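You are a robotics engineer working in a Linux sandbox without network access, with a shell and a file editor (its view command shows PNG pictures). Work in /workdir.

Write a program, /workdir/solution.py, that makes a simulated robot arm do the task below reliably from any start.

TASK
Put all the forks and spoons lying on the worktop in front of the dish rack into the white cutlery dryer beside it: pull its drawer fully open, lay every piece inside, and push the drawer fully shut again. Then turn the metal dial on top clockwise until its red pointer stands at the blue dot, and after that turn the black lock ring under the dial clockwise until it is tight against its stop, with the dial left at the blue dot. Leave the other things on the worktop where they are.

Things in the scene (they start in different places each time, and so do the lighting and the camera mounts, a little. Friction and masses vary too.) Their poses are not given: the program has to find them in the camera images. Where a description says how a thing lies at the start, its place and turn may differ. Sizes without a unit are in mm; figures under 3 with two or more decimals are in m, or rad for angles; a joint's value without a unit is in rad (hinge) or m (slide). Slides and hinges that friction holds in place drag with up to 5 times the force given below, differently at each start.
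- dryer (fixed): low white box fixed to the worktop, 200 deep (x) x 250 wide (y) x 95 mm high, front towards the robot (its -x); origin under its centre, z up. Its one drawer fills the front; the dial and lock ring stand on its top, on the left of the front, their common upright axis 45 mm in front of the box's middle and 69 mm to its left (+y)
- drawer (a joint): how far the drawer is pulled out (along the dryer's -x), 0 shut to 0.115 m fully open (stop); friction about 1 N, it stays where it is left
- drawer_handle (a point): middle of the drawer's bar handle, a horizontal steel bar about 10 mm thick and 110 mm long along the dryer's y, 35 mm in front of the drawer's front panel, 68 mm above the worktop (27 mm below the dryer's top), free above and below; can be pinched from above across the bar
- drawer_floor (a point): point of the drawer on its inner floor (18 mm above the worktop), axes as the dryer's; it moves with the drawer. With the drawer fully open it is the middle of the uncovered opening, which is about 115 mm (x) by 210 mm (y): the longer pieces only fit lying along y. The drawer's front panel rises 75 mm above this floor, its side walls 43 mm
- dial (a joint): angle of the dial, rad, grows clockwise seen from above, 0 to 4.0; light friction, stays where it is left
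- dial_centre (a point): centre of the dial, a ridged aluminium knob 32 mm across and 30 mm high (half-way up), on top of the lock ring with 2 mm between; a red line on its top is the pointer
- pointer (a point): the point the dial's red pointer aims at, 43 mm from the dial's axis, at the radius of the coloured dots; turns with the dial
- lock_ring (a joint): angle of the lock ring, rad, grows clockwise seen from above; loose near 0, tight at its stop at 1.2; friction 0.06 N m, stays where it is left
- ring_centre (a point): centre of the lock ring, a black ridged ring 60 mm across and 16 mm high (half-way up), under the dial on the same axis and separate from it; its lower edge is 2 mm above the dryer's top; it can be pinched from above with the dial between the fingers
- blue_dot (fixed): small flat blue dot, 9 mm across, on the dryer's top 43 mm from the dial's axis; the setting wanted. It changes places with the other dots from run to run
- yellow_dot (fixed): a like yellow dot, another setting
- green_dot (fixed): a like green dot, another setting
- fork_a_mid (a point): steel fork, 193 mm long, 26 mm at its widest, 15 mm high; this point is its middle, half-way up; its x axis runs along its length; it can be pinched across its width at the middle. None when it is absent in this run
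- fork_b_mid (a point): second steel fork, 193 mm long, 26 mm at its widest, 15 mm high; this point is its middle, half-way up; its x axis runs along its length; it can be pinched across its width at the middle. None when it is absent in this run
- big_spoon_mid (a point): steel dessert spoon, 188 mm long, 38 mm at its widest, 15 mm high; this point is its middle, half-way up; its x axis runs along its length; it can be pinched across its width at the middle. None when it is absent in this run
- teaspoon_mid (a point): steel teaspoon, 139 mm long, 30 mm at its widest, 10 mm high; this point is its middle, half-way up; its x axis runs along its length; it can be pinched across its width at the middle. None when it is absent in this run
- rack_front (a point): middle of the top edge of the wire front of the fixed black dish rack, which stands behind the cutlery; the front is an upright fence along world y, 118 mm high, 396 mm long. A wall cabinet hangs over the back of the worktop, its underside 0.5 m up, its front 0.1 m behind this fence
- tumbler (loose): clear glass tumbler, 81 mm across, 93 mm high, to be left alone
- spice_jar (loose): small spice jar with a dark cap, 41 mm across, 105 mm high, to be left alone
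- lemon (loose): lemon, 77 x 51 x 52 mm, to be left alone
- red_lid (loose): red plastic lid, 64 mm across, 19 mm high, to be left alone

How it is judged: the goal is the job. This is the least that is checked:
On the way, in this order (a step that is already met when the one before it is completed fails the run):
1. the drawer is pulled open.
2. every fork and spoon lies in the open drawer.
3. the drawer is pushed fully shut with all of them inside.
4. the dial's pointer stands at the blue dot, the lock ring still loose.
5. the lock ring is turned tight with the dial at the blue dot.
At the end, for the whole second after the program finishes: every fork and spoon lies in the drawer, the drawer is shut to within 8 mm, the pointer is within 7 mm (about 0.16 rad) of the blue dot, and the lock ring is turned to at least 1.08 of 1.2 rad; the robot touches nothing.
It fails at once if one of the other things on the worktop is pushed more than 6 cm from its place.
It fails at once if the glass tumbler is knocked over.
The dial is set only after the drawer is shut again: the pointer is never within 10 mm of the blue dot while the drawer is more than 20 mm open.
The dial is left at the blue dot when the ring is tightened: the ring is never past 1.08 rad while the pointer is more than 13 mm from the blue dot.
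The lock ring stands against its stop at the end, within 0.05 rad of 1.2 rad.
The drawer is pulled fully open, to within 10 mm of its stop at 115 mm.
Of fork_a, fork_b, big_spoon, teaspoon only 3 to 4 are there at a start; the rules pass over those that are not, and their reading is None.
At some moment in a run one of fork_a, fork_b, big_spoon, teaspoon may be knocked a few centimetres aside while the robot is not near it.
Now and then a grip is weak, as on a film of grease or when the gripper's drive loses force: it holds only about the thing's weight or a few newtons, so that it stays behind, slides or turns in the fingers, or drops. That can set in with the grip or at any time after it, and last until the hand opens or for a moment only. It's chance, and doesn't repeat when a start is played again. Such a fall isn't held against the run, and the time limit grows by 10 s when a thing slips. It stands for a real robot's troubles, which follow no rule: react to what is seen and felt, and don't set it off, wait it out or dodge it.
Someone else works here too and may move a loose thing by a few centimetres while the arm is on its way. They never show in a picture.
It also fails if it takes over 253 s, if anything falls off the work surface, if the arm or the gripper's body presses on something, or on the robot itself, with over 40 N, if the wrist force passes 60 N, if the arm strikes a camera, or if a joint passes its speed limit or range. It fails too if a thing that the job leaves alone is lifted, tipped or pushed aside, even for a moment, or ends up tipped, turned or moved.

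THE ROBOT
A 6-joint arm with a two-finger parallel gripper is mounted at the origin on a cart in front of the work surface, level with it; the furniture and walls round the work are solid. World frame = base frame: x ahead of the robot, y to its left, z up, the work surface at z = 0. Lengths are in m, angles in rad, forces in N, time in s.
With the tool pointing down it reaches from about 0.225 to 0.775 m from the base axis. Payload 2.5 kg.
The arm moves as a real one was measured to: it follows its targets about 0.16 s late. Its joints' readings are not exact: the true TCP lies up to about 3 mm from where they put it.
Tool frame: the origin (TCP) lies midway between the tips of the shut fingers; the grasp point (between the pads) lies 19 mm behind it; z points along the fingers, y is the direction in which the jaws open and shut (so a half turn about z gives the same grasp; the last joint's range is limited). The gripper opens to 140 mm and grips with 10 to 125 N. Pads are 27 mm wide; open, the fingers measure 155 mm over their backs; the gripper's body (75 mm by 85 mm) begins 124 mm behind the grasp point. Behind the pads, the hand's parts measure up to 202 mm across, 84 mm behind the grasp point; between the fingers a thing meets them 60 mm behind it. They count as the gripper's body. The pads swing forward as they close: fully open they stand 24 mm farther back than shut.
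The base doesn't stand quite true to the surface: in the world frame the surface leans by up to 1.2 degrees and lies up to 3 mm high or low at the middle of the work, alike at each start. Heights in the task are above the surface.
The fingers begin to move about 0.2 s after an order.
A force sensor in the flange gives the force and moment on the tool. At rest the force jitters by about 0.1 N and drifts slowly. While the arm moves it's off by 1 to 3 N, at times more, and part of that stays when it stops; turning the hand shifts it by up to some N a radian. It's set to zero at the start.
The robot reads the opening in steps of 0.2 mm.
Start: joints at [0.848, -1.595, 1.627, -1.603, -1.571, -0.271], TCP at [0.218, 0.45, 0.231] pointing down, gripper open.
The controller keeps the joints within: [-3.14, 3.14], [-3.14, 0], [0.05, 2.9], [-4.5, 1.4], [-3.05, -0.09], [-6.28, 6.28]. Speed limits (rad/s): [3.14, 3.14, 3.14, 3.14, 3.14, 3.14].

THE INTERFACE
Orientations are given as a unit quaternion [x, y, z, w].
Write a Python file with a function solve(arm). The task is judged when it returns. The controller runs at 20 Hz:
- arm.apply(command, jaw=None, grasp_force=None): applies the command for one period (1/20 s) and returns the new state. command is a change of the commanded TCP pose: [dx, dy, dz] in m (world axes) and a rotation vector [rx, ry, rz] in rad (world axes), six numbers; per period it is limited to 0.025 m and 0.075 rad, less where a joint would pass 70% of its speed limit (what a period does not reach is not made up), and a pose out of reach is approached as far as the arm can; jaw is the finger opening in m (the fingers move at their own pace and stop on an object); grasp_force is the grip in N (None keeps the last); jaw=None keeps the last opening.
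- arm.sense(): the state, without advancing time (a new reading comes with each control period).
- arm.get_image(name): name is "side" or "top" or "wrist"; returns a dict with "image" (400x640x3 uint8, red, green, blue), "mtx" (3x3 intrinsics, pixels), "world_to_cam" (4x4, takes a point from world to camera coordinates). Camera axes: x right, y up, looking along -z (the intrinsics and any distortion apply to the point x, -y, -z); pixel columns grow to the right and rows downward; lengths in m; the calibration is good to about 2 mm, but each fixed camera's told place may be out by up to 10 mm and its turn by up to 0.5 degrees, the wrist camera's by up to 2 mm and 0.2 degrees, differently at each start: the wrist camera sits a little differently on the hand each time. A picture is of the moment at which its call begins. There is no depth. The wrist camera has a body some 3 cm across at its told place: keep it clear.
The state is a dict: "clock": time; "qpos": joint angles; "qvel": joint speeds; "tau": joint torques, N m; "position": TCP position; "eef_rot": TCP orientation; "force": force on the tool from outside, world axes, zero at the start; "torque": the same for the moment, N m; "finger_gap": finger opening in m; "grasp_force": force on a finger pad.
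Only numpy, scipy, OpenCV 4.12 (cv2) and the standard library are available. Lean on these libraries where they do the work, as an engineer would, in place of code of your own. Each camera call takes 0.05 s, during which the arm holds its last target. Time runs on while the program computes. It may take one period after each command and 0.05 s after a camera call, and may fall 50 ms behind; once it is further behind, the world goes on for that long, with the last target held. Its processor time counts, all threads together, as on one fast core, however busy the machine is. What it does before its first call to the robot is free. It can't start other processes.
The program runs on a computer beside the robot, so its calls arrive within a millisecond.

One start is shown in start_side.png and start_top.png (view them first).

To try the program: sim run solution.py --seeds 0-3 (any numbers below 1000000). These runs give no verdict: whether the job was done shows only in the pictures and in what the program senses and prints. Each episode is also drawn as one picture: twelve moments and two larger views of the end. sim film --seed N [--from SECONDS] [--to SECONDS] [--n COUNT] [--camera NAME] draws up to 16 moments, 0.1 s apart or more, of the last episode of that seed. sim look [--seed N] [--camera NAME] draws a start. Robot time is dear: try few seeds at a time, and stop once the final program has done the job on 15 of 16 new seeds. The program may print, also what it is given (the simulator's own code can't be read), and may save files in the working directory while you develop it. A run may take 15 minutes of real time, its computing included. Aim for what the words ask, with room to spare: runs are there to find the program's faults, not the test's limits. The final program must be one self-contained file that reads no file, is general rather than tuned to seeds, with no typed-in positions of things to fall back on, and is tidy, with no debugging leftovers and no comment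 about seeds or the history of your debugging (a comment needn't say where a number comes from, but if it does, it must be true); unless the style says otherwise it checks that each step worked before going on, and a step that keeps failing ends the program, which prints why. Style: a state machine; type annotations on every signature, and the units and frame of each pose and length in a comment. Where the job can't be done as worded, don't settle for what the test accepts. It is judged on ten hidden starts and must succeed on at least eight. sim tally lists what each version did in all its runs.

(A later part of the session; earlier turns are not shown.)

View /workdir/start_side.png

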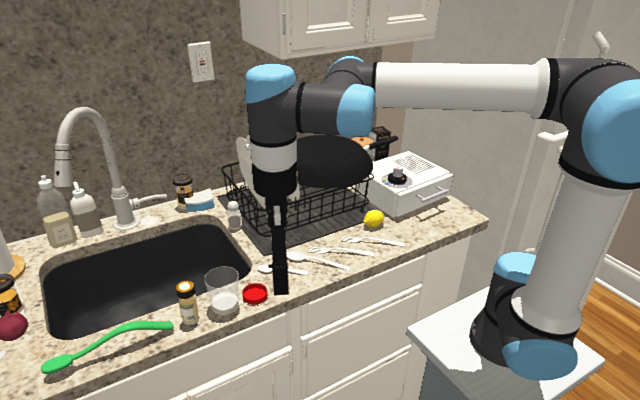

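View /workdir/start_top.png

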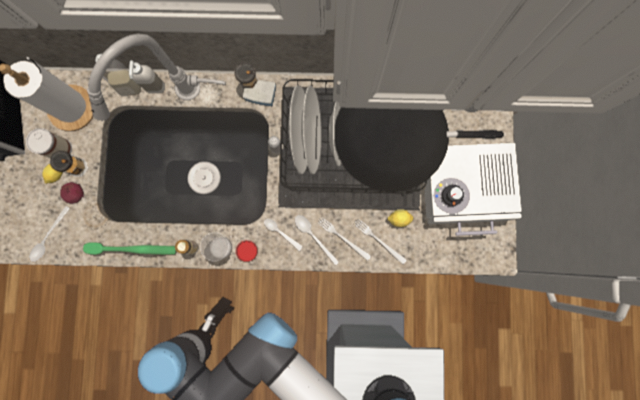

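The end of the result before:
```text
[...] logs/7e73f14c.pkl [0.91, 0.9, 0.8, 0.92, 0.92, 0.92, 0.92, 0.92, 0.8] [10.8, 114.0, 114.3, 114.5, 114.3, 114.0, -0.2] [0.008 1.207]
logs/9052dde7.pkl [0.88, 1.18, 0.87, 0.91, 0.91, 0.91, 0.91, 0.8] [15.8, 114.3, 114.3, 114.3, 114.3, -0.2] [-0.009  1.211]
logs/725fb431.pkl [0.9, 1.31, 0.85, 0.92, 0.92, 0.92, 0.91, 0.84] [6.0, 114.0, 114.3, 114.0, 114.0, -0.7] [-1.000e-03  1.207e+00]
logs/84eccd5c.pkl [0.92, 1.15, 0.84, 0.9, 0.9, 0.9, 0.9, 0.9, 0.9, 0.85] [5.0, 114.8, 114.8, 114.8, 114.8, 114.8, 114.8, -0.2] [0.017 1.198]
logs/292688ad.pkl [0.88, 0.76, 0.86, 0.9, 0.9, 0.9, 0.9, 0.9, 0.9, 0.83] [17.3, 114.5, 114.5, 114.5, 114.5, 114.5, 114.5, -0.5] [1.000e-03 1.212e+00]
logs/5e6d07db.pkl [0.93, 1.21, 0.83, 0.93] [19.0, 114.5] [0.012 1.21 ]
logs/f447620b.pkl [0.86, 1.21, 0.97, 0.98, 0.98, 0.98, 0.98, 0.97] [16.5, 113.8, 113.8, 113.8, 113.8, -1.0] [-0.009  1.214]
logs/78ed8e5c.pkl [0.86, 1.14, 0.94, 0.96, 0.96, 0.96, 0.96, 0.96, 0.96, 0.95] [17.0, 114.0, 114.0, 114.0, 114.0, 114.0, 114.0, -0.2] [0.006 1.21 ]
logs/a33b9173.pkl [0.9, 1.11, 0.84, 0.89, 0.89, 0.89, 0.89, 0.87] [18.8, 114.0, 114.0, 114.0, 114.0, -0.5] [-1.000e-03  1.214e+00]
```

```bash
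cd /workdir; sim run solution.py --seeds 200-205 2>&1 | grep -v "pieces lie in\|drawn"
```

```text
seed 200: ran (128.13 s, 3.83 s of it while the program computed)
  peaks (forces smoothed over 0.04 s; joint_speed as a share of its limit): {'wrist_N': 21.99, 'joint_speed': 0.57}
  printed:
       9.1 s  dryer at [ 0.644 -0.235 -0.007], yaw -0.075
      18.3 s  drawer 114 mm out
      20.6 s  on the worktop: dessert spoon, teaspoon, fork, fork
      95.1 s  on the worktop: nothing
     106.5 s  drawer -0 mm out
     107.6 s  pointer 0.90 rad before the blue dot, ring at 0.16 rad
     115.6 s  pointer 0.00 rad before the blue dot, ring at 0.15 rad
     115.7 s  pointer -0.00 rad before the blue dot, ring at 0.15 rad
     126.8 s  pointer -0.01 rad before the blue dot, ring at 1.21 rad
     126.8 s  done: 4 pieces in the shut drawer, dial at blue, ring tight
seed 201: ran (166.2 s, 9.0 s of it while the program computed)
  peaks (forces smoothed over 0.04 s; joint_speed as a share of its limit): {'wrist_N': 21.7, 'joint_speed': 0.57}; upsets: ['big_spoon knocked at 9.7 s']
  printed:
       9.2 s  dryer at [ 0.62  -0.245 -0.007], yaw 0.005
      18.7 s  drawer 114 mm out
      21.1 s  on the worktop: teaspoon, fork, dessert spoon, fork
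      45.2 s  PICK failed: a finger landed on something at the fork
      48.9 s  on the worktop: fork, teaspoon, dessert spoon
      61.6 s  CARRY failed: the fork is held aslant or by its end
      70.8 s  on the worktop: teaspoon, dessert spoon, fork
     133.0 s  on the worktop: nothing
     144.4 s  drawer -0 mm out
     145.6 s  pointer 0.42 rad before the blue dot, ring at 0.01 rad
     153.2 s  pointer -0.01 rad before the blue dot, ring at 0.01 rad
     153.3 s  pointer -0.00 rad before the blue dot, ring at 0.01 rad
     164.8 s  pointer -0.01 rad before the blue dot, ring at 1.21 rad
     164.8 s  done: 4 pieces in the shut drawer, dial at blue, ring tight
seed 202: ran (131.6 s, 4.0 s of it while the program computed)
  peaks (forces smoothed over 0.04 s; joint_speed as a share of its limit): {'wrist_N': 19.09, 'joint_speed': 0.56}; upsets: ['fork_a knocked at 39.2 s']
  printed:
       9.3 s  dryer at [ 0.651 -0.243 -0.007], yaw 0.025
      18.6 s  drawer 114 mm out
      20.9 s  on the worktop: dessert spoon, teaspoon, fork, dessert spoon
      97.6 s  on the worktop: nothing
     109.0 s  drawer -0 mm out
     110.2 s  pointer 0.90 rad before the blue dot, ring at 0.04 rad
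     118.7 s  pointer 0.01 rad before the blue dot, ring at 0.04 rad
     118.8 s  pointer 0.02 rad before the blue dot, ring at 0.04 rad
     130.2 s  pointer 0.01 rad before the blue dot, ring at 1.21 rad
     130.2 s  done: 4 pieces in the shut drawer, dial at blue, ring tight
seed 203: ran (130.18 s, 3.88 s of it while the program computed)
  peaks (forces smoothed over 0.04 s; joint_speed as a share of its limit): {'wrist_N': 21.44, 'joint_speed': 0.57}; upsets: ['teaspoon knocked at 13.2 s', 'fork_a was moved 23 mm at 25.2 s']
  printed:
       8.9 s  dryer at [ 0.653 -0.246 -0.007], yaw -0.064
      18.4 s  drawer 114 mm out
      20.7 s  on the worktop: teaspoon, fork, dessert spoon, fork
      95.5 s  on the worktop: nothing
     106.7 s  drawer -0 mm out
     107.8 s  pointer 1.24 rad before the blue dot, ring at 0.06 rad
     117.4 s  pointer 0.00 rad before the blue dot, ring at 0.06 rad
     117.5 s  pointer 0.00 rad before the blue dot, ring at 0.06 rad
     128.8 s  pointer 0.01 rad before the blue dot, ring at 1.21 rad
     128.8 s  done: 4 pieces in the shut drawer, dial at blue, ring tight
seed 204: ran (111.18 s, 3.48 s of it while the program computed)
  peaks (forces smoothed over 0.04 s; joint_speed as a share of its limit): {'wrist_N': 21.02, 'joint_speed': 0.57}; upsets: ['fork_b knocked at 21.5 s']
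  printed:
       9.1 s  dryer at [ 0.642 -0.234 -0.007], yaw -0.066
      18.5 s  drawer 114 mm out
      20.8 s  on the worktop: dessert spoon, teaspoon, fork
      78.7 s  on the worktop: nothing
      90.1 s  drawer -0 mm out
      91.2 s  pointer 0.59 rad before the blue dot, ring at 0.11 rad
      98.5 s  pointer 0.00 rad before the blue dot, ring at 0.11 rad
      98.6 s  pointer 0.01 rad before the blue dot, ring at 0.11 rad
     109.8 s  pointer 0.02 rad before the blue dot, ring at 1.21 rad
     109.8 s  done: 3 pieces in the shut drawer, dial at blue, ring tight
seed 205: ran (128.58 s, 4.13 s of it while the program computed)
  peaks (forces smoothed over 0.04 s; joint_speed as a share of its limit): {'wrist_N': 21.21, 'joint_speed': 0.56}; upsets: ['fork_a knocked at 12.1 s', 'fork_a was moved 21 mm at 24.3 s']
  printed:
       9.3 s  dryer at [ 0.657 -0.247 -0.007], yaw -0.077
      18.6 s  drawer 114 mm out
      21.0 s  on the worktop: teaspoon, dessert spoon, fork, fork
      96.2 s  on the worktop: nothing
     107.7 s  drawer 0 mm out
     108.8 s  pointer 0.52 rad before the blue dot, ring at 0.15 rad
     116.0 s  pointer -0.02 rad before the blue dot, ring at 0.15 rad
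     116.1 s  pointer -0.02 rad before the blue dot, ring at 0.15 rad
     127.2 s  pointer -0.01 rad before the blue dot, ring at 1.21 rad
     127.2 s  done: 4 pieces in the shut drawer, dial at blue, ring tight
6 run
```

```bash
cd /workdir; sim run solution.py --seeds 206-210 2>&1 | grep -v "pieces lie in\|drawn"
```

```bash
cd /workdir; cat dev/ends.py; sim film --seed 201 --from 40 --to 72 --n 16 --camera side
```

```text
seed 206: ran (163.82 s, 9.03 s of it while the program computed)
  peaks (forces smoothed over 0.04 s; joint_speed as a share of its limit): {'wrist_N': 24.68, 'joint_speed': 0.56}; upsets: ['fork_a was moved 22 mm at 24.1 s', 'big_spoon knocked at 53.9 s']
  printed:
       9.2 s  dryer at [ 0.656 -0.244 -0.007], yaw -0.046
      18.6 s  drawer 114 mm out
      20.9 s  on the worktop: fork, teaspoon, fork, dessert spoon
      25.3 s  PICK failed: the fork is not between the fingers
      28.5 s  on the worktop: fork, fork, teaspoon, dessert spoon
      41.1 s  CARRY failed: the fork is held aslant or by its end
      50.5 s  on the worktop: fork, fork, teaspoon, dessert spoon
     131.5 s  on the worktop: nothing
     142.9 s  drawer -0 mm out
     144.0 s  pointer 0.54 rad before the blue dot, ring at 0.12 rad
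     151.2 s  pointer 0.00 rad before the blue dot, ring at 0.12 rad
     151.3 s  pointer 0.01 rad before the blue dot, ring at 0.12 rad
     162.5 s  pointer -0.00 rad before the blue dot, ring at 1.20 rad
     162.5 s  done: 4 pieces in the shut drawer, dial at blue, ring tight
seed 207: ran (112.63 s, 3.93 s of it while the program computed)
  peaks (forces smoothed over 0.04 s; joint_speed as a share of its limit): {'wrist_N': 20.46, 'joint_speed': 0.58}; upsets: ['fork_b was moved 16 mm at 2.1 s', 'big_spoon knocked at 41.4 s']
  printed:
       9.2 s  dryer at [ 0.606 -0.24  -0.007], yaw -0.001
      18.4 s  drawer 114 mm out
      20.8 s  on the worktop: teaspoon, dessert spoon, fork
      79.3 s  on the worktop: nothing
      91.0 s  drawer -1 mm out
      92.1 s  pointer 0.63 rad before the blue dot, ring at 0.12 rad
     100.0 s  pointer -0.00 rad before the blue dot, ring at 0.11 rad
     100.1 s  pointer -0.00 rad before the blue dot, ring at 0.12 rad
     111.3 s  pointer -0.00 rad before the blue dot, ring at 1.21 rad
     111.3 s  done: 3 pieces in the shut drawer, dial at blue, ring tight
seed 208: ran (135.35 s, 6.45 s of it while the program computed)
  peaks (forces smoothed over 0.04 s; joint_speed as a share of its limit): {'wrist_N': 21.49, 'joint_speed': 0.57}; upsets: ['fork_a knocked at 40.3 s']
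  printed:
       9.5 s  dryer at [ 0.62  -0.244 -0.007], yaw -0.005
      19.2 s  drawer 114 mm out
      21.5 s  on the worktop: teaspoon, fork, fork
      69.2 s  CARRY failed: the fork has slid or turned in the fingers
      77.9 s  on the worktop: fork
     100.4 s  on the worktop: nothing
     111.8 s  drawer -0 mm out
     112.8 s  pointer 1.35 rad before the blue dot, ring at 0.15 rad
     122.7 s  pointer 0.00 rad before the blue dot, ring at 0.15 rad
     122.8 s  pointer 0.00 rad before the blue dot, ring at 0.15 rad
     134.0 s  pointer 0.01 rad before the blue dot, ring at 1.21 rad
     134.0 s  done: 3 pieces in the shut drawer, dial at blue, ring tight
seed 209: ran (127.45 s, 3.9 s of it while the program computed)
  peaks (forces smoothed over 0.04 s; joint_speed as a share of its limit): {'wrist_N': 21.72, 'joint_speed': 0.58}
  printed:
       9.3 s  dryer at [ 0.632 -0.239 -0.007], yaw -0.110
      18.6 s  drawer 114 mm out
      20.9 s  on the worktop: dessert spoon, teaspoon, fork, fork
      95.1 s  on the worktop: nothing
     106.5 s  drawer -0 mm out
     107.5 s  pointer 0.49 rad before the blue dot, ring at 0.09 rad
     114.7 s  pointer 0.00 rad before the blue dot, ring at 0.09 rad
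     114.8 s  pointer -0.00 rad before the blue dot, ring at 0.09 rad
     126.1 s  pointer 0.00 rad before the blue dot, ring at 1.21 rad
     126.1 s  done: 4 pieces in the shut drawer, dial at blue, ring tight
seed 210: ran (132.81 s, 4.26 s of it while the program computed)
  peaks (forces smoothed over 0.04 s; joint_speed as a share of its limit): {'wrist_N': 20.88, 'joint_speed': 0.56}; upsets: ['fork_a was moved 23 mm at 2.7 s', 'fork_b knocked at 38.1 s']
  printed:
       9.3 s  dryer at [ 0.651 -0.238 -0.007], yaw 0.010
      18.8 s  drawer 114 mm out
      21.2 s  on the worktop: teaspoon, fork, dessert spoon, fork
      97.7 s  on the worktop: nothing
     109.0 s  drawer -0 mm out
     110.1 s  pointer 1.37 rad before the blue dot, ring at 0.02 rad
     120.0 s  pointer -0.02 rad before the blue dot, ring at 0.01 rad
     120.1 s  pointer -0.02 rad before the blue dot, ring at 0.01 rad
     131.5 s  pointer -0.02 rad before the blue dot, ring at 1.21 rad
     131.5 s  done: 4 pieces in the shut drawer, dial at blue, ring tight
5 run
```

```text
import sys,glob,cv2,numpy as np,os,subprocess
rows=[]
for s in sys.argv[1:]:
    f=max(glob.glob(f'/workdir/pics/film_*_{s}.png'),key=os.path.getmtime); im=cv2.imread(f)
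    p=subprocess.run(['sim','look','--seed',s,'--camera','top'],capture_output=True,text=True).stdout.split()[-1]; st=cv2.resize(cv2.imread(p),(600,375))
    h=im.shape[0]; end=im[675:]
    t=np.hstack([cv2.resize(st[130:280,140:520],(456,180)),cv2.resize(end[150:330,600+100:1200-20],(480,180)),cv2.resize(end[50:260,170:420],(214,180))]); cv2.putText(t,s,(5,20),0,.7,(0,255,0),2); rows.append(t)
cv2.imwrite('/workdir/dev/m.png',np.vstack(rows))
picture: /workdir/pics/part_4_201.png
```

View /workdir/pics/part_4_201.png

```bash
cd /workdir; sim run solution.py --seeds 211-215 2>&1 | grep -v "pieces lie in\|drawn"
```

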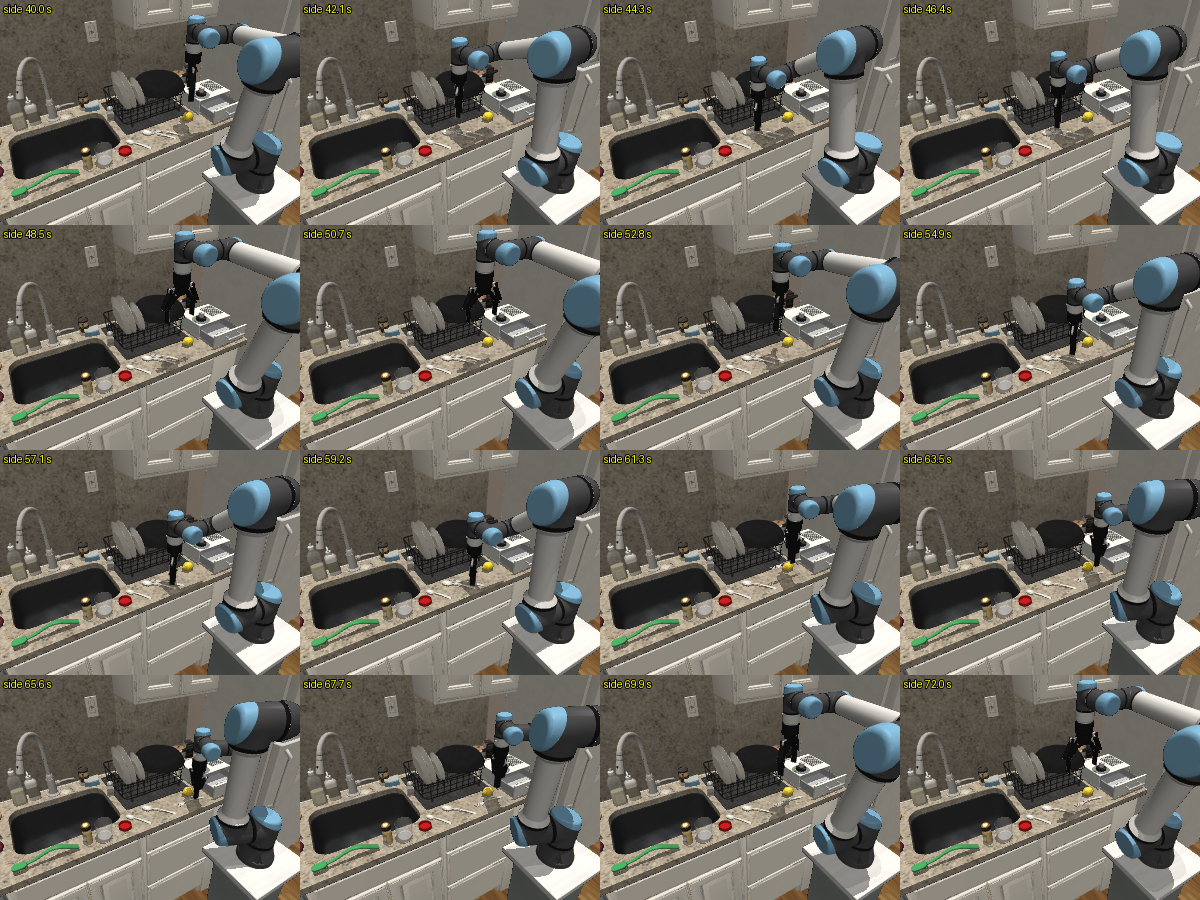

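```text
seed 211: ran (130.82 s, 4.53 s of it while the program computed)
  peaks (forces smoothed over 0.04 s; joint_speed as a share of its limit): {'wrist_N': 20.62, 'joint_speed': 0.56}; upsets: ['teaspoon knocked at 33.1 s', 'fork_a was moved 22 mm at 44.6 s']
  printed:
       9.3 s  dryer at [ 0.639 -0.245 -0.007], yaw 0.011
      18.8 s  drawer 114 mm out
      21.1 s  on the worktop: teaspoon, fork, dessert spoon, fork
      97.5 s  on the worktop: nothing
     109.0 s  drawer -1 mm out
     110.1 s  pointer 0.70 rad before the blue dot, ring at 0.13 rad
     118.3 s  pointer -0.01 rad before the blue dot, ring at 0.13 rad
     118.4 s  pointer 0.01 rad before the blue dot, ring at 0.13 rad
     129.5 s  pointer -0.01 rad before the blue dot, ring at 1.21 rad
     129.5 s  done: 4 pieces in the shut drawer, dial at blue, ring tight
seed 212: ran (113.92 s, 3.42 s of it while the program computed)
  peaks (forces smoothed over 0.04 s; joint_speed as a share of its limit): {'wrist_N': 20.68, 'joint_speed': 0.55}
  printed:
       9.4 s  dryer at [ 0.643 -0.249 -0.007], yaw 0.044
      18.6 s  drawer 114 mm out
      21.0 s  on the worktop: dessert spoon, fork, teaspoon
      79.5 s  on the worktop: nothing
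      91.2 s  drawer -0 mm out
      92.3 s  pointer 0.98 rad before the blue dot, ring at 0.02 rad
     101.1 s  pointer 0.01 rad before the blue dot, ring at 0.01 rad
     101.2 s  pointer 0.00 rad before the blue dot, ring at 0.01 rad
     112.6 s  pointer 0.01 rad before the blue dot, ring at 1.21 rad
     112.6 s  done: 3 pieces in the shut drawer, dial at blue, ring tight
seed 213: ran (114.66 s, 3.46 s of it while the program computed)
  peaks (forces smoothed over 0.04 s; joint_speed as a share of its limit): {'wrist_N': 19.95, 'joint_speed': 0.55}
  printed:
       9.3 s  dryer at [ 0.677 -0.241 -0.007], yaw -0.035
      18.7 s  drawer 114 mm out
      21.0 s  on the worktop: fork, dessert spoon, teaspoon
      79.9 s  on the worktop: nothing
      91.2 s  drawer -0 mm out
      92.3 s  pointer 1.25 rad before the blue dot, ring at 0.10 rad
     101.9 s  pointer 0.00 rad before the blue dot, ring at 0.10 rad
     102.0 s  pointer 0.00 rad before the blue dot, ring at 0.10 rad
     113.3 s  pointer 0.00 rad before the blue dot, ring at 1.21 rad
     113.3 s  done: 3 pieces in the shut drawer, dial at blue, ring tight
seed 214: ran (131.01 s, 4.16 s of it while the program computed)
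  peaks (forces smoothed over 0.04 s; joint_speed as a share of its limit): {'wrist_N': 21.24, 'joint_speed': 0.57}; upsets: ['teaspoon knocked at 19.7 s', 'fork_a was moved 24 mm at 24.6 s']
  printed:
       9.3 s  dryer at [ 0.626 -0.244 -0.007], yaw 0.067
      18.9 s  drawer 114 mm out
      21.3 s  on the worktop: dessert spoon, teaspoon, fork, fork
      97.8 s  on the worktop: nothing
     109.2 s  drawer -0 mm out
     110.3 s  pointer 0.62 rad before the blue dot, ring at 0.07 rad
     118.2 s  pointer -0.01 rad before the blue dot, ring at 0.06 rad
     118.3 s  pointer 0.00 rad before the blue dot, ring at 0.07 rad
     129.7 s  pointer 0.00 rad before the blue dot, ring at 1.20 rad
     129.7 s  done: 4 pieces in the shut drawer, dial at blue, ring tight
seed 215: ran (113.88 s, 3.23 s of it while the program computed)
  peaks (forces smoothed over 0.04 s; joint_speed as a share of its limit): {'wrist_N': 20.5, 'joint_speed': 0.55}; upsets: ['fork_a was moved 25 mm at 2.1 s', 'fork_a knocked at 49.9 s']
  printed:
       9.2 s  dryer at [ 0.657 -0.254 -0.007], yaw 0.056
      18.6 s  drawer 114 mm out
      21.0 s  on the worktop: fork, dessert spoon, fork
      78.7 s  on the worktop: nothing
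      90.1 s  drawer -1 mm out
      91.2 s  pointer 1.34 rad before the blue dot, ring at 0.01 rad
     101.0 s  pointer -0.00 rad before the blue dot, ring at 0.01 rad
     101.1 s  pointer -0.01 rad before the blue dot, ring at 0.01 rad
     112.5 s  pointer -0.00 rad before the blue dot, ring at 1.21 rad
     112.5 s  done: 3 pieces in the shut drawer, dial at blue, ring tight
5 run
```

```bash
cd /workdir; sim tally solution.py | tail -40; python3 dev/ends.py 200 201 202 203 204 205 206 207; cp dev/m.png dev/m1.png; python3 dev/ends.py 208 209 210 211 212 213 214 215
```

View /workdir/dev/m1.png

View /workdir/dev/m.png

```text
versions 1-3: 5 runs
version 4, dev/run.py: 4 runs, on seeds 10-11,20,23; peak wrist force 45 N, highest fall 0 mm, largest shift of a thing to be left alone 0 mm
version 5, dev/run.py: 1 runs, on seeds 11; peak wrist force 57 N, highest fall 1 mm, largest shift of a thing to be left alone 11 mm
version 6, dev/run.py: 4 runs, on seeds 10,12,20,23; peak wrist force 22 N, highest fall 2 mm, largest shift of a thing to be left alone 3 mm
version 7, dev/inj1.py: 2 runs, on seeds 13,20; peak wrist force 63 N, highest fall 28 mm, largest shift of a thing to be left alone 0 mm
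version 8, dev/inj1.py: 2 runs, on seeds 13,20; peak wrist force 22 N, highest fall 29 mm, largest shift of a thing to be left alone 0 mm
version 9, dev/inj2.py: 2 runs, on seeds 15,17; peak wrist force 23 N, highest fall 14 mm, largest shift of a thing to be left alone 0 mm
version 10, dev/inj2.py: 1 runs, on seeds 15; peak wrist force 19 N, highest fall 8 mm, largest shift of a thing to be left alone 1 mm
version 11, dev/inj3.py: 1 runs, on seeds 22; peak wrist force 22 N, highest fall 13 mm, largest shift of a thing to be left alone 0 mm
version 12, solution.py: 16 runs, on seeds 100-115; peak wrist force 23 N, highest fall 45 mm, largest shift of a thing to be left alone 0 mm
version 13, dev/run.py: 1 runs, on seeds 110; peak wrist force 1 N, highest fall 0 mm, largest shift of a thing to be left alone 0 mm
version 14, solution.py: 2 runs, on seeds 11,110; peak wrist force 23 N, highest fall 2 mm, largest shift of a thing to be left alone 0 mm
version 15, solution.py as it stands: 16 runs, on seeds 200-215; peak wrist force 25 N, highest fall 60 mm, largest shift of a thing to be left alone 4 mm
```

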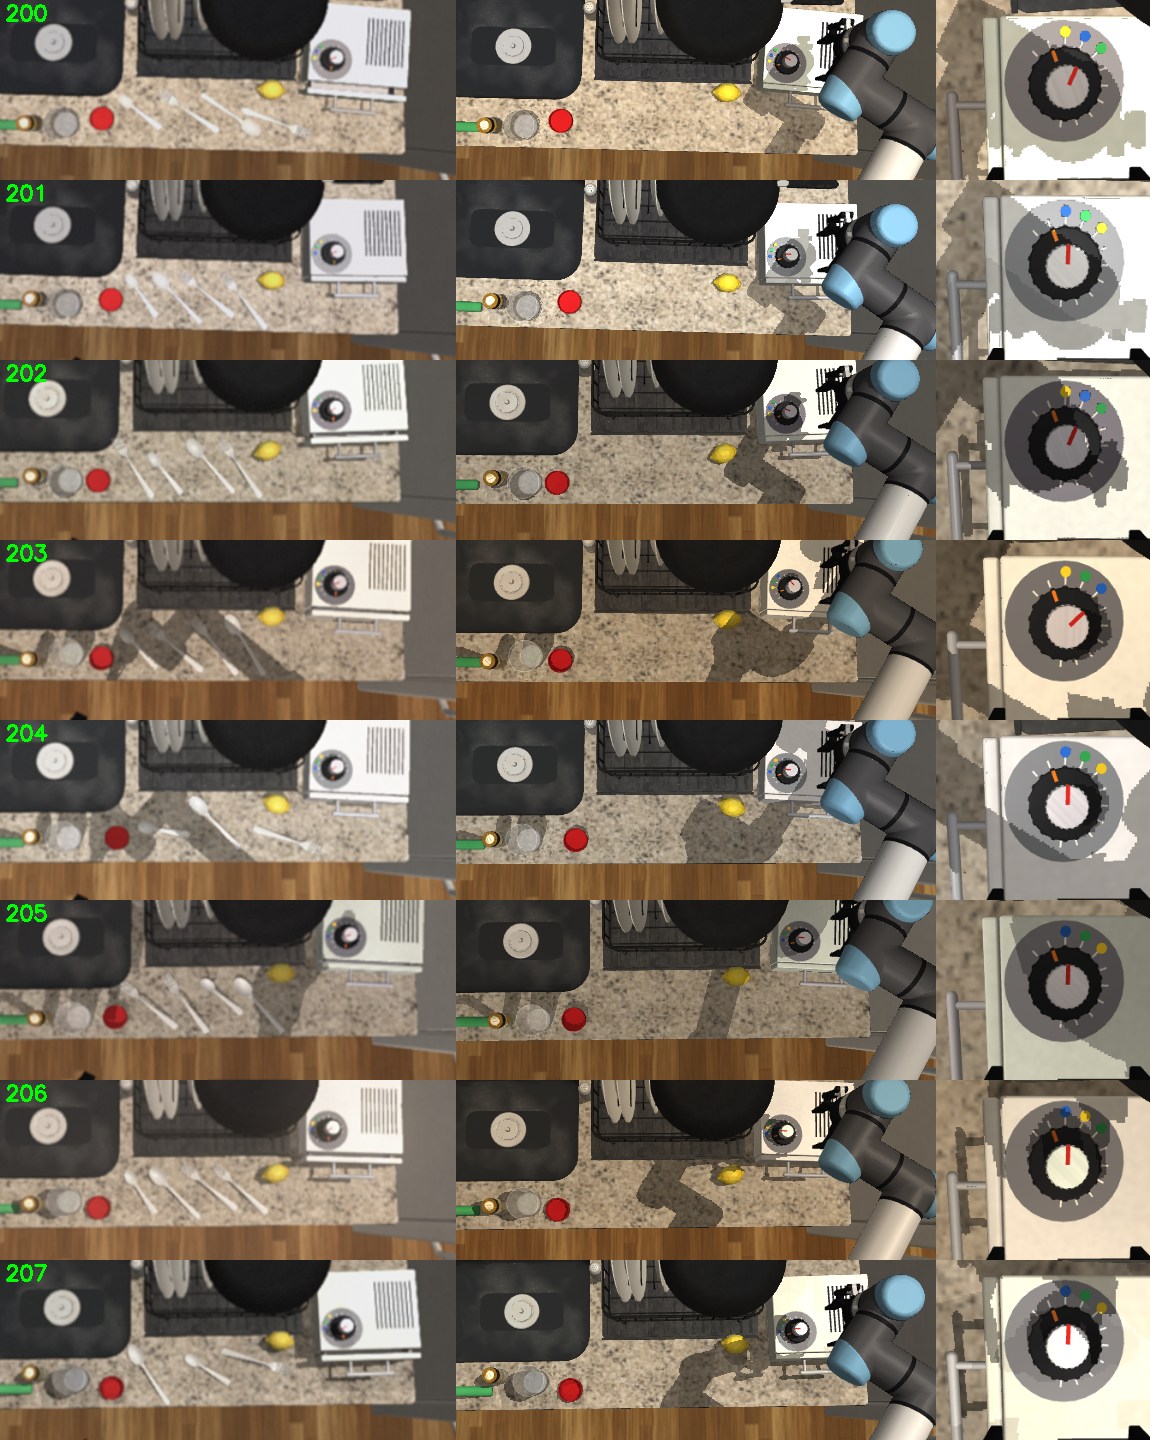

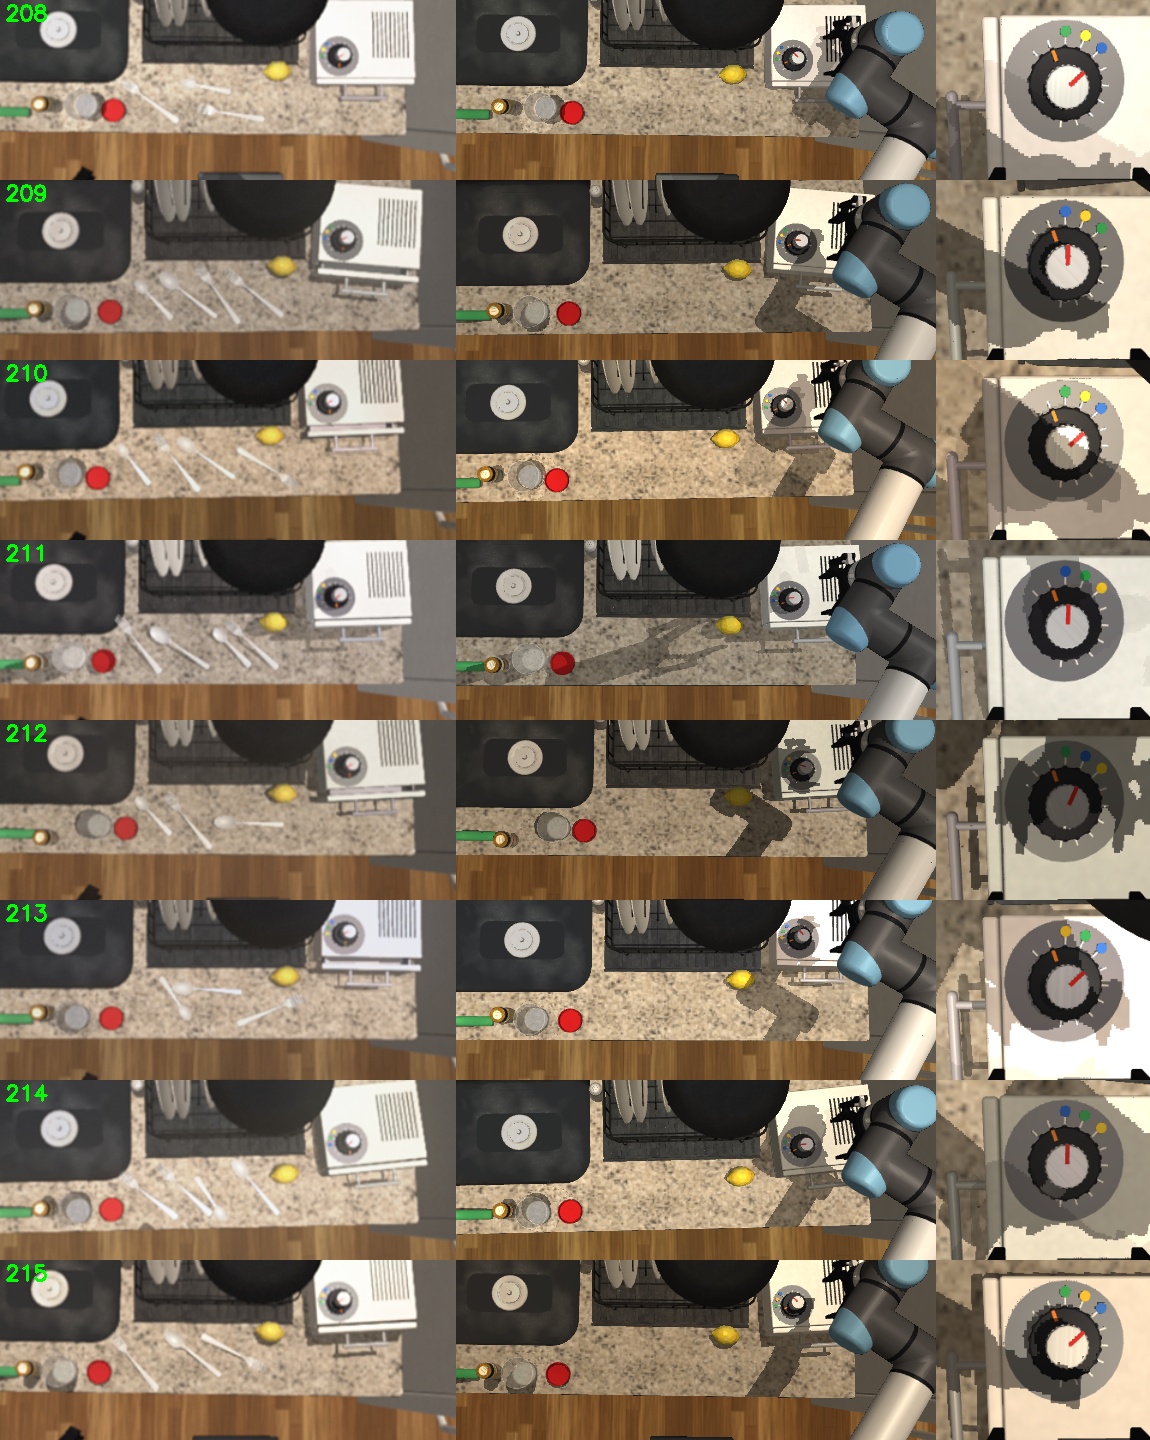

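```bash
cd /workdir; sim tally --help 2>&1 | head -20; cat > dev/lem.py <<'E'
import subprocess,cv2,numpy as np,sys
for s in range(200,216):
    p=subprocess.run(f'sim film --seed {s} --from 0 --to 110 --n 2 --camera side'.split(),capture_output=True,text=True).stdout.split()[-1]
    im=cv2.imread(p)
    if s==200: print(im.shape,p)
E
sim film --seed 206 --from 36 --to 51 --n 16 --camera wrist; sim film --seed 208 --from 64 --to 79 --n 16 --camera wrist; sim film --seed 201 --from 57 --to 72 --n 16 --camera wrist
```

```text
usage: sim tally [-h] [program]

positional arguments:
  program

options:
  -h, --help  show this help message and exit
picture: /workdir/pics/part_5_206.png
picture: /workdir/pics/part_6_208.png
picture: /workdir/pics/part_7_201.png
```

View /workdir/pics/part_5_206.png

View /workdir/pics/part_6_208.png

View /workdir/pics/part_7_201.png

```bash
cd /workdir/dev; sed -n '/def come_down/,/def check_drawer/p' part2.py
```

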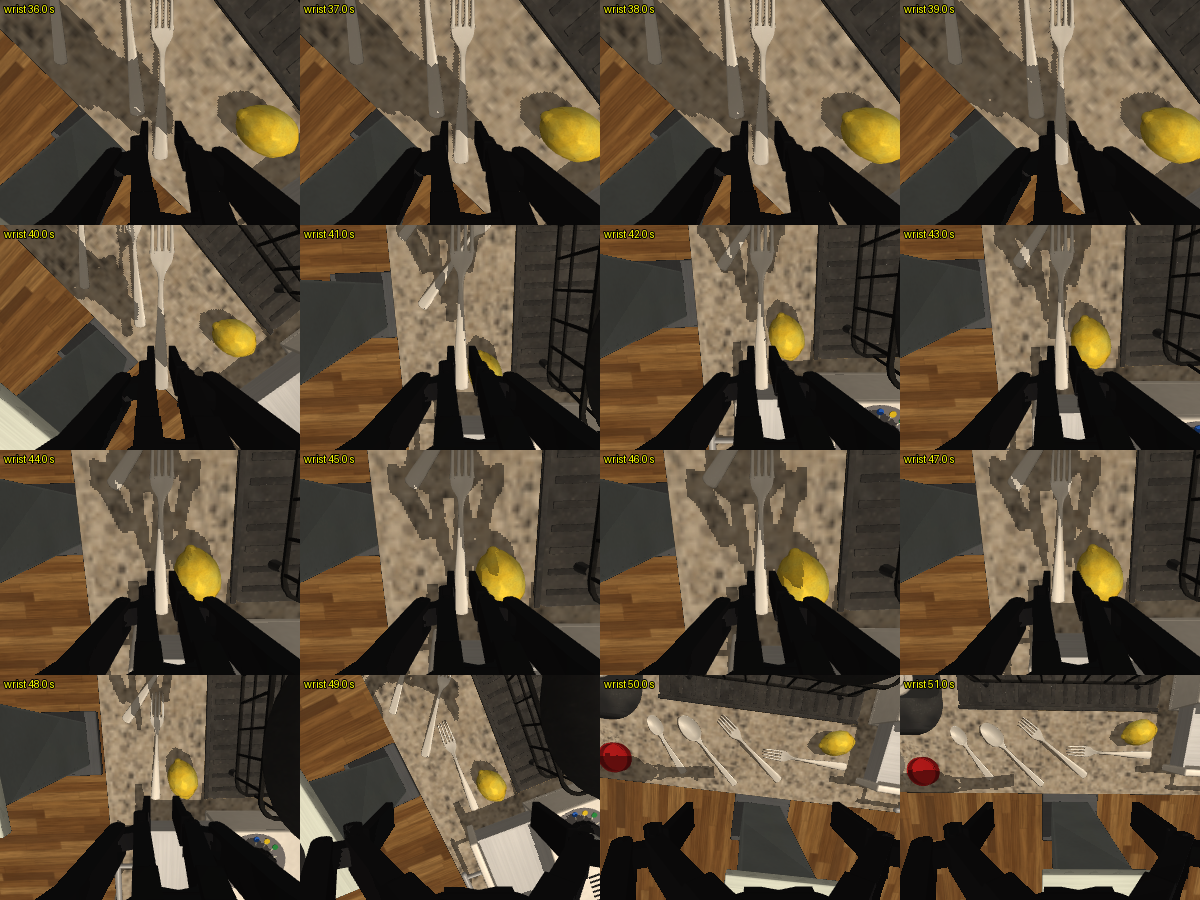

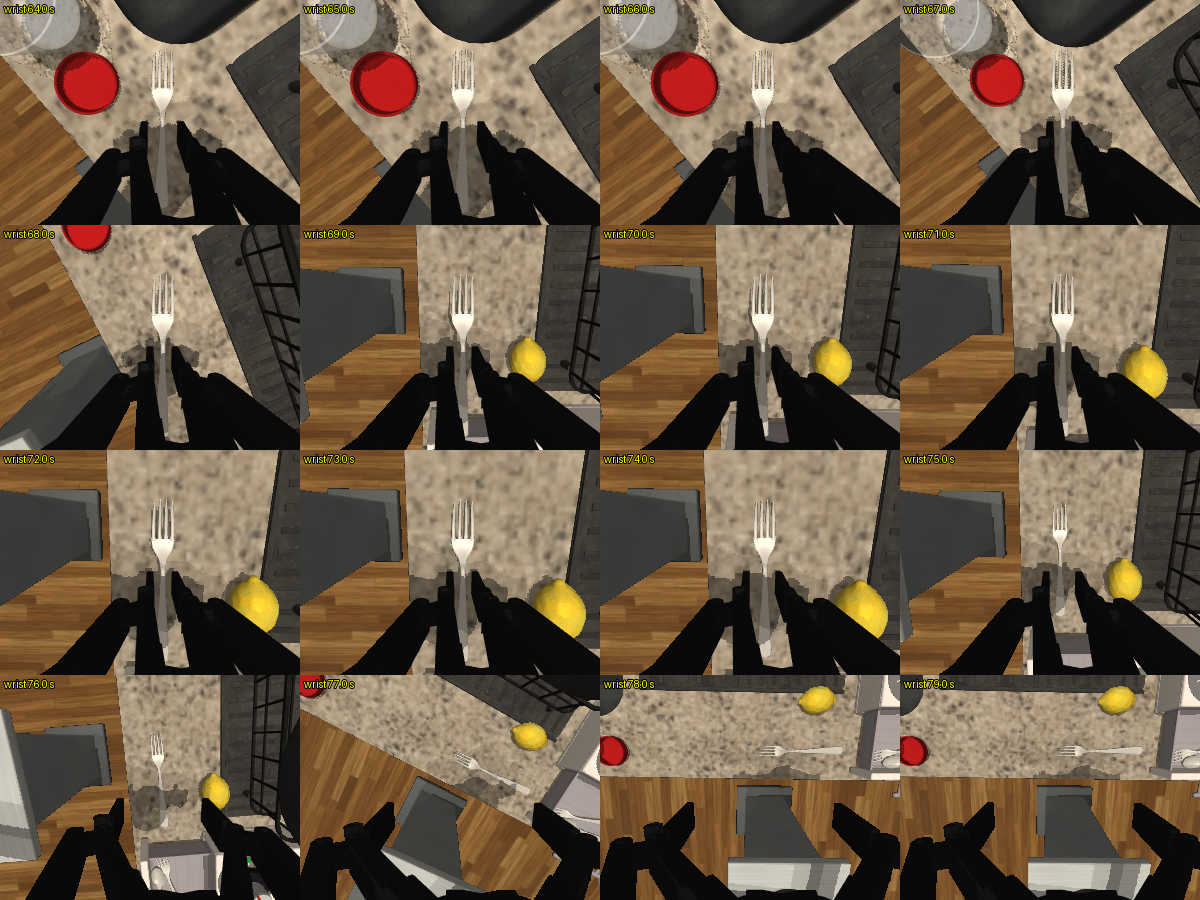

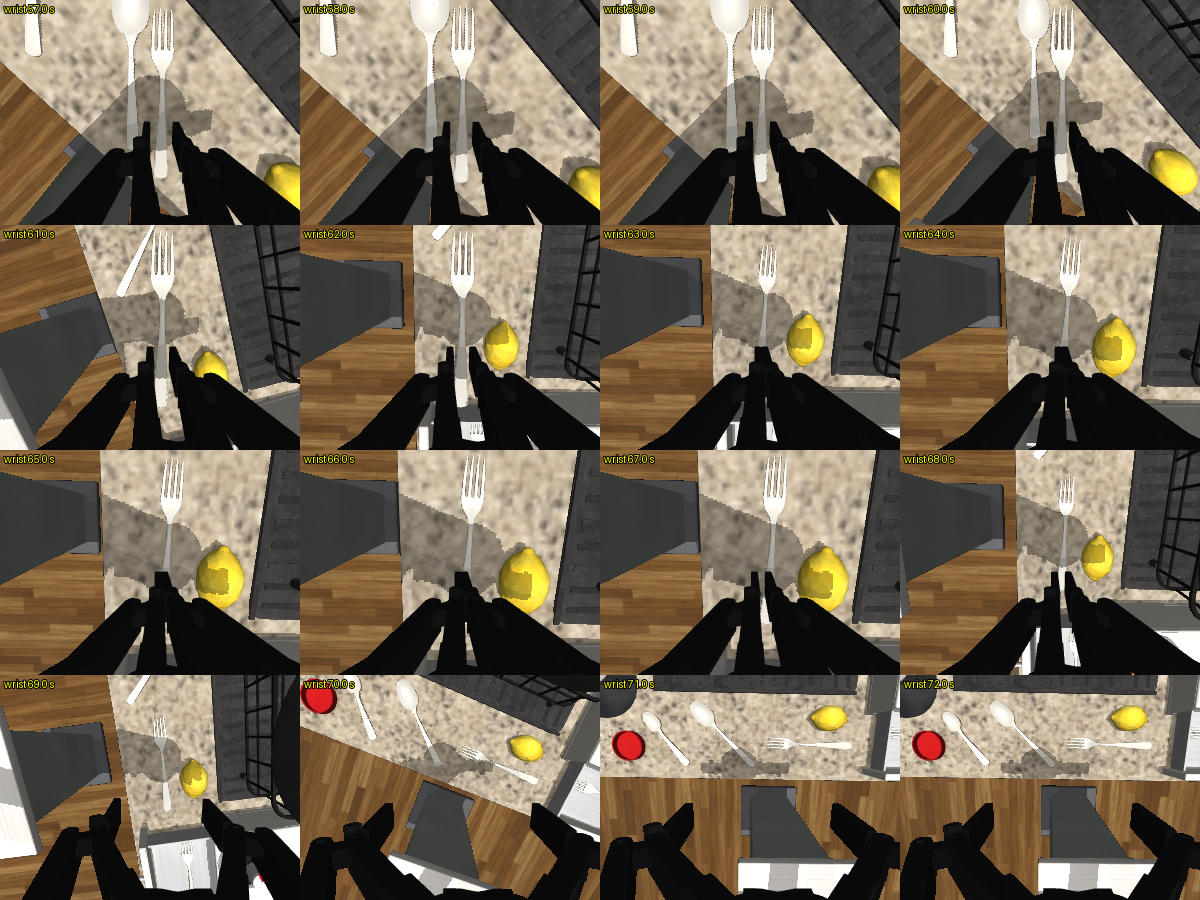

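```text
    def come_down(self, piece: Piece, pinch: Pinch, highest: float, lowest: float,
                  maps: Maps = on_worktop) -> bool:
        """Lower the fingers at a piece to a support between two heights [m, world]; True if felt."""
        hand = self.hand
        hover = highest + 0.062
        hand.move(at_height(pinch.tool.origin, max(self.felt.origin[2] + CARRY_Z, hover + 0.02)),
                  pinch.tool.yaw, pinch.jaw, settle=False)
        hand.set_jaw(pinch.jaw)
        hand.move(at_height(pinch.tool.origin, hover), speed=0.2)

        # Seen from this near, the error in the camera's aim hardly counts.
        near = refine([hand.look()], piece, (0.004, 0.009, 0.0, 0.05, 0.0, 0.0), 30, maps, pinch.tool)
        print("   near", near.shape.name, round(near.score, 2), np.round(Frame(piece.middle, pinch.tool.yaw).local(near.middle) * 1000, 1), np.round(near.pose[3:], 2), "pinch", np.round(np.array([pinch.ahead, pinch.jaw, pinch.low_room, pinch.high_room]) * 1000, 1))
        if near.score < 0.5:
            raise StepFailed(f"the {piece.shape.name} is not between the fingers")
        self.piece, self.ahead = near, pinch.ahead
        spot = pinch.tool.origin + near.middle - piece.middle
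        hand.move(at_height(spot, hover), settle=False)
        if pinch.high_room > 0.005:
            hand.move(at_height(spot, highest + (0.016 if pinch.low_room > 0.003 else 0.026)), speed=0.15)
        hand.settle()
        return hand.feel_down(highest, CREEP) or hand.feel_down(lowest, TOUCH)

    def take(self, pinch: Pinch) -> None:
        """Close the fingers on the piece, just off whatever they came down on."""
        hand = self.hand
        print("   touch", hand.position)
        hand.move(hand.target + up(LIFT_OFF))
        hand.pinch(30.0, HELD_GAP, pinch.jaw, self.piece.shape.name)
        self.grip_gap = hand.gap

    def drag_free(self, piece: Piece, around: Around, ground: float) -> None:
        """Press on a hemmed-in piece with shut fingers and draw it to where it can be pinched.

        `ground` [m, world] is the highest that the worktop can be there.
        """
        hand = self.hand
        presses = [pinch_at(piece, share * piece.shape.length, 0.0, around)
                   for share in (0.05, 0.0, -0.1, 0.15)]
        press = max(presses, key=lambda pinch: min(pinch.high_room, 0.002))
        slide = plan_slide(piece, press, around, lambda moved: (
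            pinch_at(moved, 0.0, moved.shape.girth(PAD_HALF) + 0.010, around).clear
            and clearance(moved.footprint(), np.vstack([around.low, around.spared])) > 0.012))
        if slide is None or press.high_room < 0.0:
            raise StepFailed(f"there is no way to get at the {piece.shape.name}")
        self.come_down(piece, replace(press, low_room=0.0), ground + piece.shape.height, ground - 0.008)
        hand.drag(slide)

    def draw_clear(self, piece: Piece, pinch: Pinch, around: Around) -> None:
        """Slide the piece in hand out from under the drawer or the lemon, so that it lifts freely."""
        def is_free(moved: Piece) -> bool:
            x, y, _ = self.dryer.local(moved.footprint()).T
            under_drawer = (x > PANEL_X[0] - TRAVEL - 0.012) & (y < BOX_HALF[1] + 0.008)
            return not under_drawer.any() and clearance(moved.footprint(), around.spared) > 0.005

        slide = plan_slide(piece, replace(pinch, jaw=self.hand.gap), around, is_free)
        if slide is None:
            raise StepFailed(f"the {piece.shape.name} cannot be drawn out into the open")
        if slide.any():
            self.hand.move(self.hand.target + slide + up(0.001), speed=0.06)

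    def free_spot(self) -> Array:
        """A place [m, world] near the drawer with room for a piece lying along the dryer's y."""
        things = np.vstack([self.spared, *(piece.footprint() for piece in self.lying)])
        spots = plane_grid(self.felt, (OPENING_X - 0.04, OPENING_X), (BESIDE_Y, 0.5), 0.0, 0.01)
        return max(spots.reshape(-1, 3), key=lambda spot: (
            min(room(Frame(spot, self.square).local(things), 0.11, 0.0, 0.02), 0.025)
            - 0.02 * np.linalg.norm(spot - spots[1, 0])))

    def check_held(self) -> None:
        if self.hand.gap < HELD_GAP:
            raise StepFailed(f"the {self.piece.shape.name} slipped out of the fingers")

    def carry(self) -> Step:
        """Bring the piece beside the drawer, in line with it, and see how it sits in the fingers."""
        hand, shape = self.hand, self.piece.shape
        turn = 0.0 if np.cos(self.piece.yaw - hand.target_yaw) > 0 else np.pi
        height = max(self.felt.origin[2] + CARRY_Z, hand.target[2] + 0.075)
        hand.rise(height, speed=0.2)
        self.check_held()
        hand.move(at_height(self.free_spot(), height), self.square)
        self.check_held()
        if abs(self.piece.rise) > LEVEL or self.ahead + shape.length / 2 > SIGHT_AHEAD:
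            raise StepFailed(f"the {shape.name} is held aslant or by its end")
        tool = Frame(hand.position, hand.yaw)
        above_tips = shape.height / 2 + self.dryer.origin[2] - self.felt.origin[2] - LIFT_OFF
        meant = Piece(shape, tool.world([self.ahead, 0.0, above_tips]), tool.yaw + turn)
        roll = 1.5 if self.piece.roll else 0.0
        view = hand.look()
        held, slid = (refine([view], meant, (along, 0.005, 0.0, 0.1, 0.0, roll), 40, in_hand, tool)
                      for along in (0.003, 0.025))
        print("   inhand", round(held.score, 2), round(slid.score, 2), np.round([*(tool.local(held.middle)[:2] * 1000), tool.local(slid.middle)[0] * 1000, self.ahead * 1000, held.yaw - meant.yaw, hand.gap * 1000, self.grip_gap * 1000], 2))
        if held.score > max(0.6, slid.score - 0.06):
            self.ahead = (self.ahead + tool.local(held.middle)[0]) / 2
        elif self.failures[Step.CARRY] < 2 or abs(hand.gap - self.grip_gap) > 0.0005:
            # After two new grips a doubtful picture gives way to fingers that felt no change.
            raise StepFailed(f"the {shape.name} has slid or turned in the fingers")
        return Step.LAY

    def set_down(self) -> Step:
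        """Put the piece back on the worktop for a new grip, so lightly held that it swings level."""
        hand = self.hand
        hand.rise(self.felt.origin[2] + CARRY_Z, speed=0.1)
        hand.move(at_height(self.free_spot() - self.ahead * heading(self.square), hand.target[2]),
                  self.square)
        hand.step(grip=SOFT_GRIP)
        if not hand.feel_down(self.ground[2] + 0.028, 0.04, 8.0):
            hand.feel_down(self.ground[2] + 0.008, CREEP, 8.0)
        self.back_off()
        return Step.SURVEY

    def lay(self) -> Step:
        """Lower the piece into its lane of the drawer and let go."""
        hand = self.hand
        spot = self.felt.world([OPENING_X + LANES[self.stowed % len(LANES)], -self.ahead, FLOOR_Z])
        hand.move(at_height(spot, hand.target[2]))
        self.check_held()
        if not hand.feel_down(spot[2] + (0.034 if self.stowed else 0.016), 0.06, 5.0):
            hand.feel_down(spot[2] + 0.007, CREEP)
        self.check_held()
        print("   lay", np.round((hand.position - spot) * 1000, 1), round(hand.gap * 1000, 1))
        hand.release()
        self.arrived = True
        return Step.CHECK_DRAWER

    def check_drawer(self) -> Step:
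```

```bash
cd /workdir; cat > dev/lem.py <<'E'
import subprocess,cv2,numpy as np,sys
def cents(t):
    h=cv2.cvtColor(cv2.resize(t,None,fx=4,fy=4,interpolation=cv2.INTER_CUBIC),cv2.COLOR_BGR2HSV); h[:60]=0; out=[]
    for m in (cv2.inRange(h,(21,150,50),(38,255,255)),cv2.inRange(h,(0,170,50),(4,255,255))|cv2.inRange(h,(172,170,50),(180,255,255))):
        n,l,st,c=cv2.connectedComponentsWithStats(m)
        if n<2: out.append(None); continue
        i=1+st[1:,4].argmax(); out.append((*np.round(c[i]/4,1).tolist(),int(st[i,4]/16)))
    return out
for s,T in ((206,163),(201,166),(208,135)):
    p=subprocess.run(f'sim film --seed {s} --from 0 --to {T} --n 16 --camera side'.split(),capture_output=True,text=True).stdout.split()[-1]
    im=cv2.imread(p); print(s)
    for k in range(16): print('  ',round(T*k/15),cents(im[k//4*225:k//4*225+225,k%4*300:k%4*300+300]))
E
python3 dev/lem.py; sim film --seed 206 --from 43 --to 47.5 --n 16 --camera wrist
```

```text
206
   0 [(186.6, 116.8, 75), (119.1, 160.0, 130)]
   11 [(186.6, 116.8, 74), (119.1, 160.0, 130)]
   22 [(186.7, 116.8, 75), (119.1, 160.0, 131)]
   33 [(186.7, 116.8, 75), (119.1, 160.0, 131)]
   43 [(185.6, 114.6, 27), (119.1, 160.0, 130)]
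   54 [(186.2, 116.5, 74), (119.1, 160.0, 130)]
   65 [(186.2, 116.6, 72), (119.1, 160.0, 130)]
   76 [(186.2, 116.5, 74), (119.1, 160.0, 132)]
   87 [(186.2, 116.5, 74), (119.1, 160.0, 130)]
   98 [(186.2, 116.5, 74), (119.1, 160.0, 130)]
   109 [(186.1, 116.5, 73), (119.1, 160.0, 130)]
   120 [(186.2, 116.5, 74), (119.1, 160.0, 132)]
   130 [(186.2, 116.5, 74), (119.1, 160.0, 130)]
   141 [(186.1, 116.5, 73), (119.1, 160.0, 130)]
   152 [(186.1, 116.5, 74), (119.1, 160.0, 130)]
   163 [(186.1, 116.5, 73), (119.1, 160.0, 130)]
201
   0 [(187.7, 116.3, 74), (125.2, 150.7, 111)]
   11 [(187.7, 116.3, 74), (125.1, 150.7, 110)]
   22 [(187.7, 116.3, 74), (125.1, 150.7, 110)]
   33 [(187.7, 116.3, 74), (125.1, 150.7, 110)]
   44 [(187.7, 116.3, 74), (125.1, 150.7, 110)]
   55 [(187.7, 116.3, 74), (125.1, 150.7, 110)]
   66 [(187.7, 116.3, 74), (125.1, 150.7, 110)]
   77 [(186.5, 117.0, 49), (125.1, 150.7, 110)]
   89 [(187.7, 116.3, 74), (125.1, 150.7, 110)]
   100 [(187.7, 116.3, 74), (125.1, 150.7, 110)]
   111 [(187.7, 116.3, 74), (125.1, 150.7, 110)]
   122 [(187.7, 116.3, 74), (125.1, 150.7, 110)]
   133 [(187.7, 116.3, 74), (125.1, 150.7, 110)]
   144 [(187.7, 116.3, 74), (125.1, 150.7, 110)]
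   155 [(187.7, 116.3, 75), (125.1, 150.7, 110)]
   166 [(187.7, 116.3, 74), (125.1, 150.7, 110)]
208
   0 [(179.8, 116.9, 72), (119.3, 156.8, 122)]
   9 [(179.8, 116.9, 72), (119.4, 156.8, 122)]
   18 [(179.8, 116.9, 72), (119.4, 156.8, 122)]
   27 [(182.9, 116.8, 21), (119.4, 156.8, 122)]
   36 [(179.8, 116.9, 72), (119.4, 156.8, 122)]
   45 [(179.8, 116.9, 72), (119.4, 156.8, 122)]
   54 [(179.8, 116.9, 72), (119.4, 156.8, 122)]
   63 [(179.8, 116.9, 72), (119.4, 156.8, 122)]
   72 [(179.6, 117.0, 67), (119.4, 156.8, 122)]
   81 [(179.8, 116.9, 72), (119.4, 156.8, 122)]
   90 [(179.1, 117.2, 60), (119.4, 156.8, 122)]
   99 [(179.8, 116.9, 72), (119.4, 156.8, 122)]
   108 [(179.8, 116.9, 72), (119.4, 156.8, 122)]
   117 [(179.8, 116.9, 72), (119.4, 156.8, 122)]
   126 [(179.8, 116.9, 72), (119.4, 156.8, 122)]
   135 [(179.8, 116.9, 72), (119.4, 156.8, 122)]
picture: /workdir/pics/part_11_206.png
```

```bash
cd /workdir; python3 -m pyflakes solution.py; grep -n -i "seed\|debug\|open(\|pickle\|print(" solution.py; wc -l solution.py; awk 'length>110' solution.py | wc -l; python3 - <<'E'
import ast
t=ast.parse(open('/workdir/solution.py').read())
print([f.name for f in ast.walk(t) if isinstance(f,ast.FunctionDef) and (f.returns is None or any(a.annotation is None and a.arg!='self' for a in f.args.args))])
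E
sim tally solution.py | tail -1
```

```text
436:    def footprint(self) -> Array:
681:    piece_room = min(clearance(piece.footprint(), around.spared), 0.005) - 0.0005
687:            if (clearance(moved.footprint(), around.spared) < piece_room
941:        print(f"{self.hand.state['clock']:6.1f} s  {message}")
1061:            np.vstack([wall, *(other.footprint() for other in pieces if not other.coincides(piece))]),
1162:            and clearance(moved.footprint(), np.vstack([around.low, around.spared])) > 0.012))
1171:            x, y, _ = self.dryer.local(moved.footprint()).T
1173:            return not under_drawer.any() and clearance(moved.footprint(), around.spared) > 0.005
1183:        things = np.vstack([self.spared, *(piece.footprint() for piece in self.lying)])
1319 solution.py
0
[]
version 15, solution.py as it stands: 16 runs, on seeds 200-215; peak wrist force 25 N, highest fall 60 mm, largest shift of a thing to be left alone 4 mm
```

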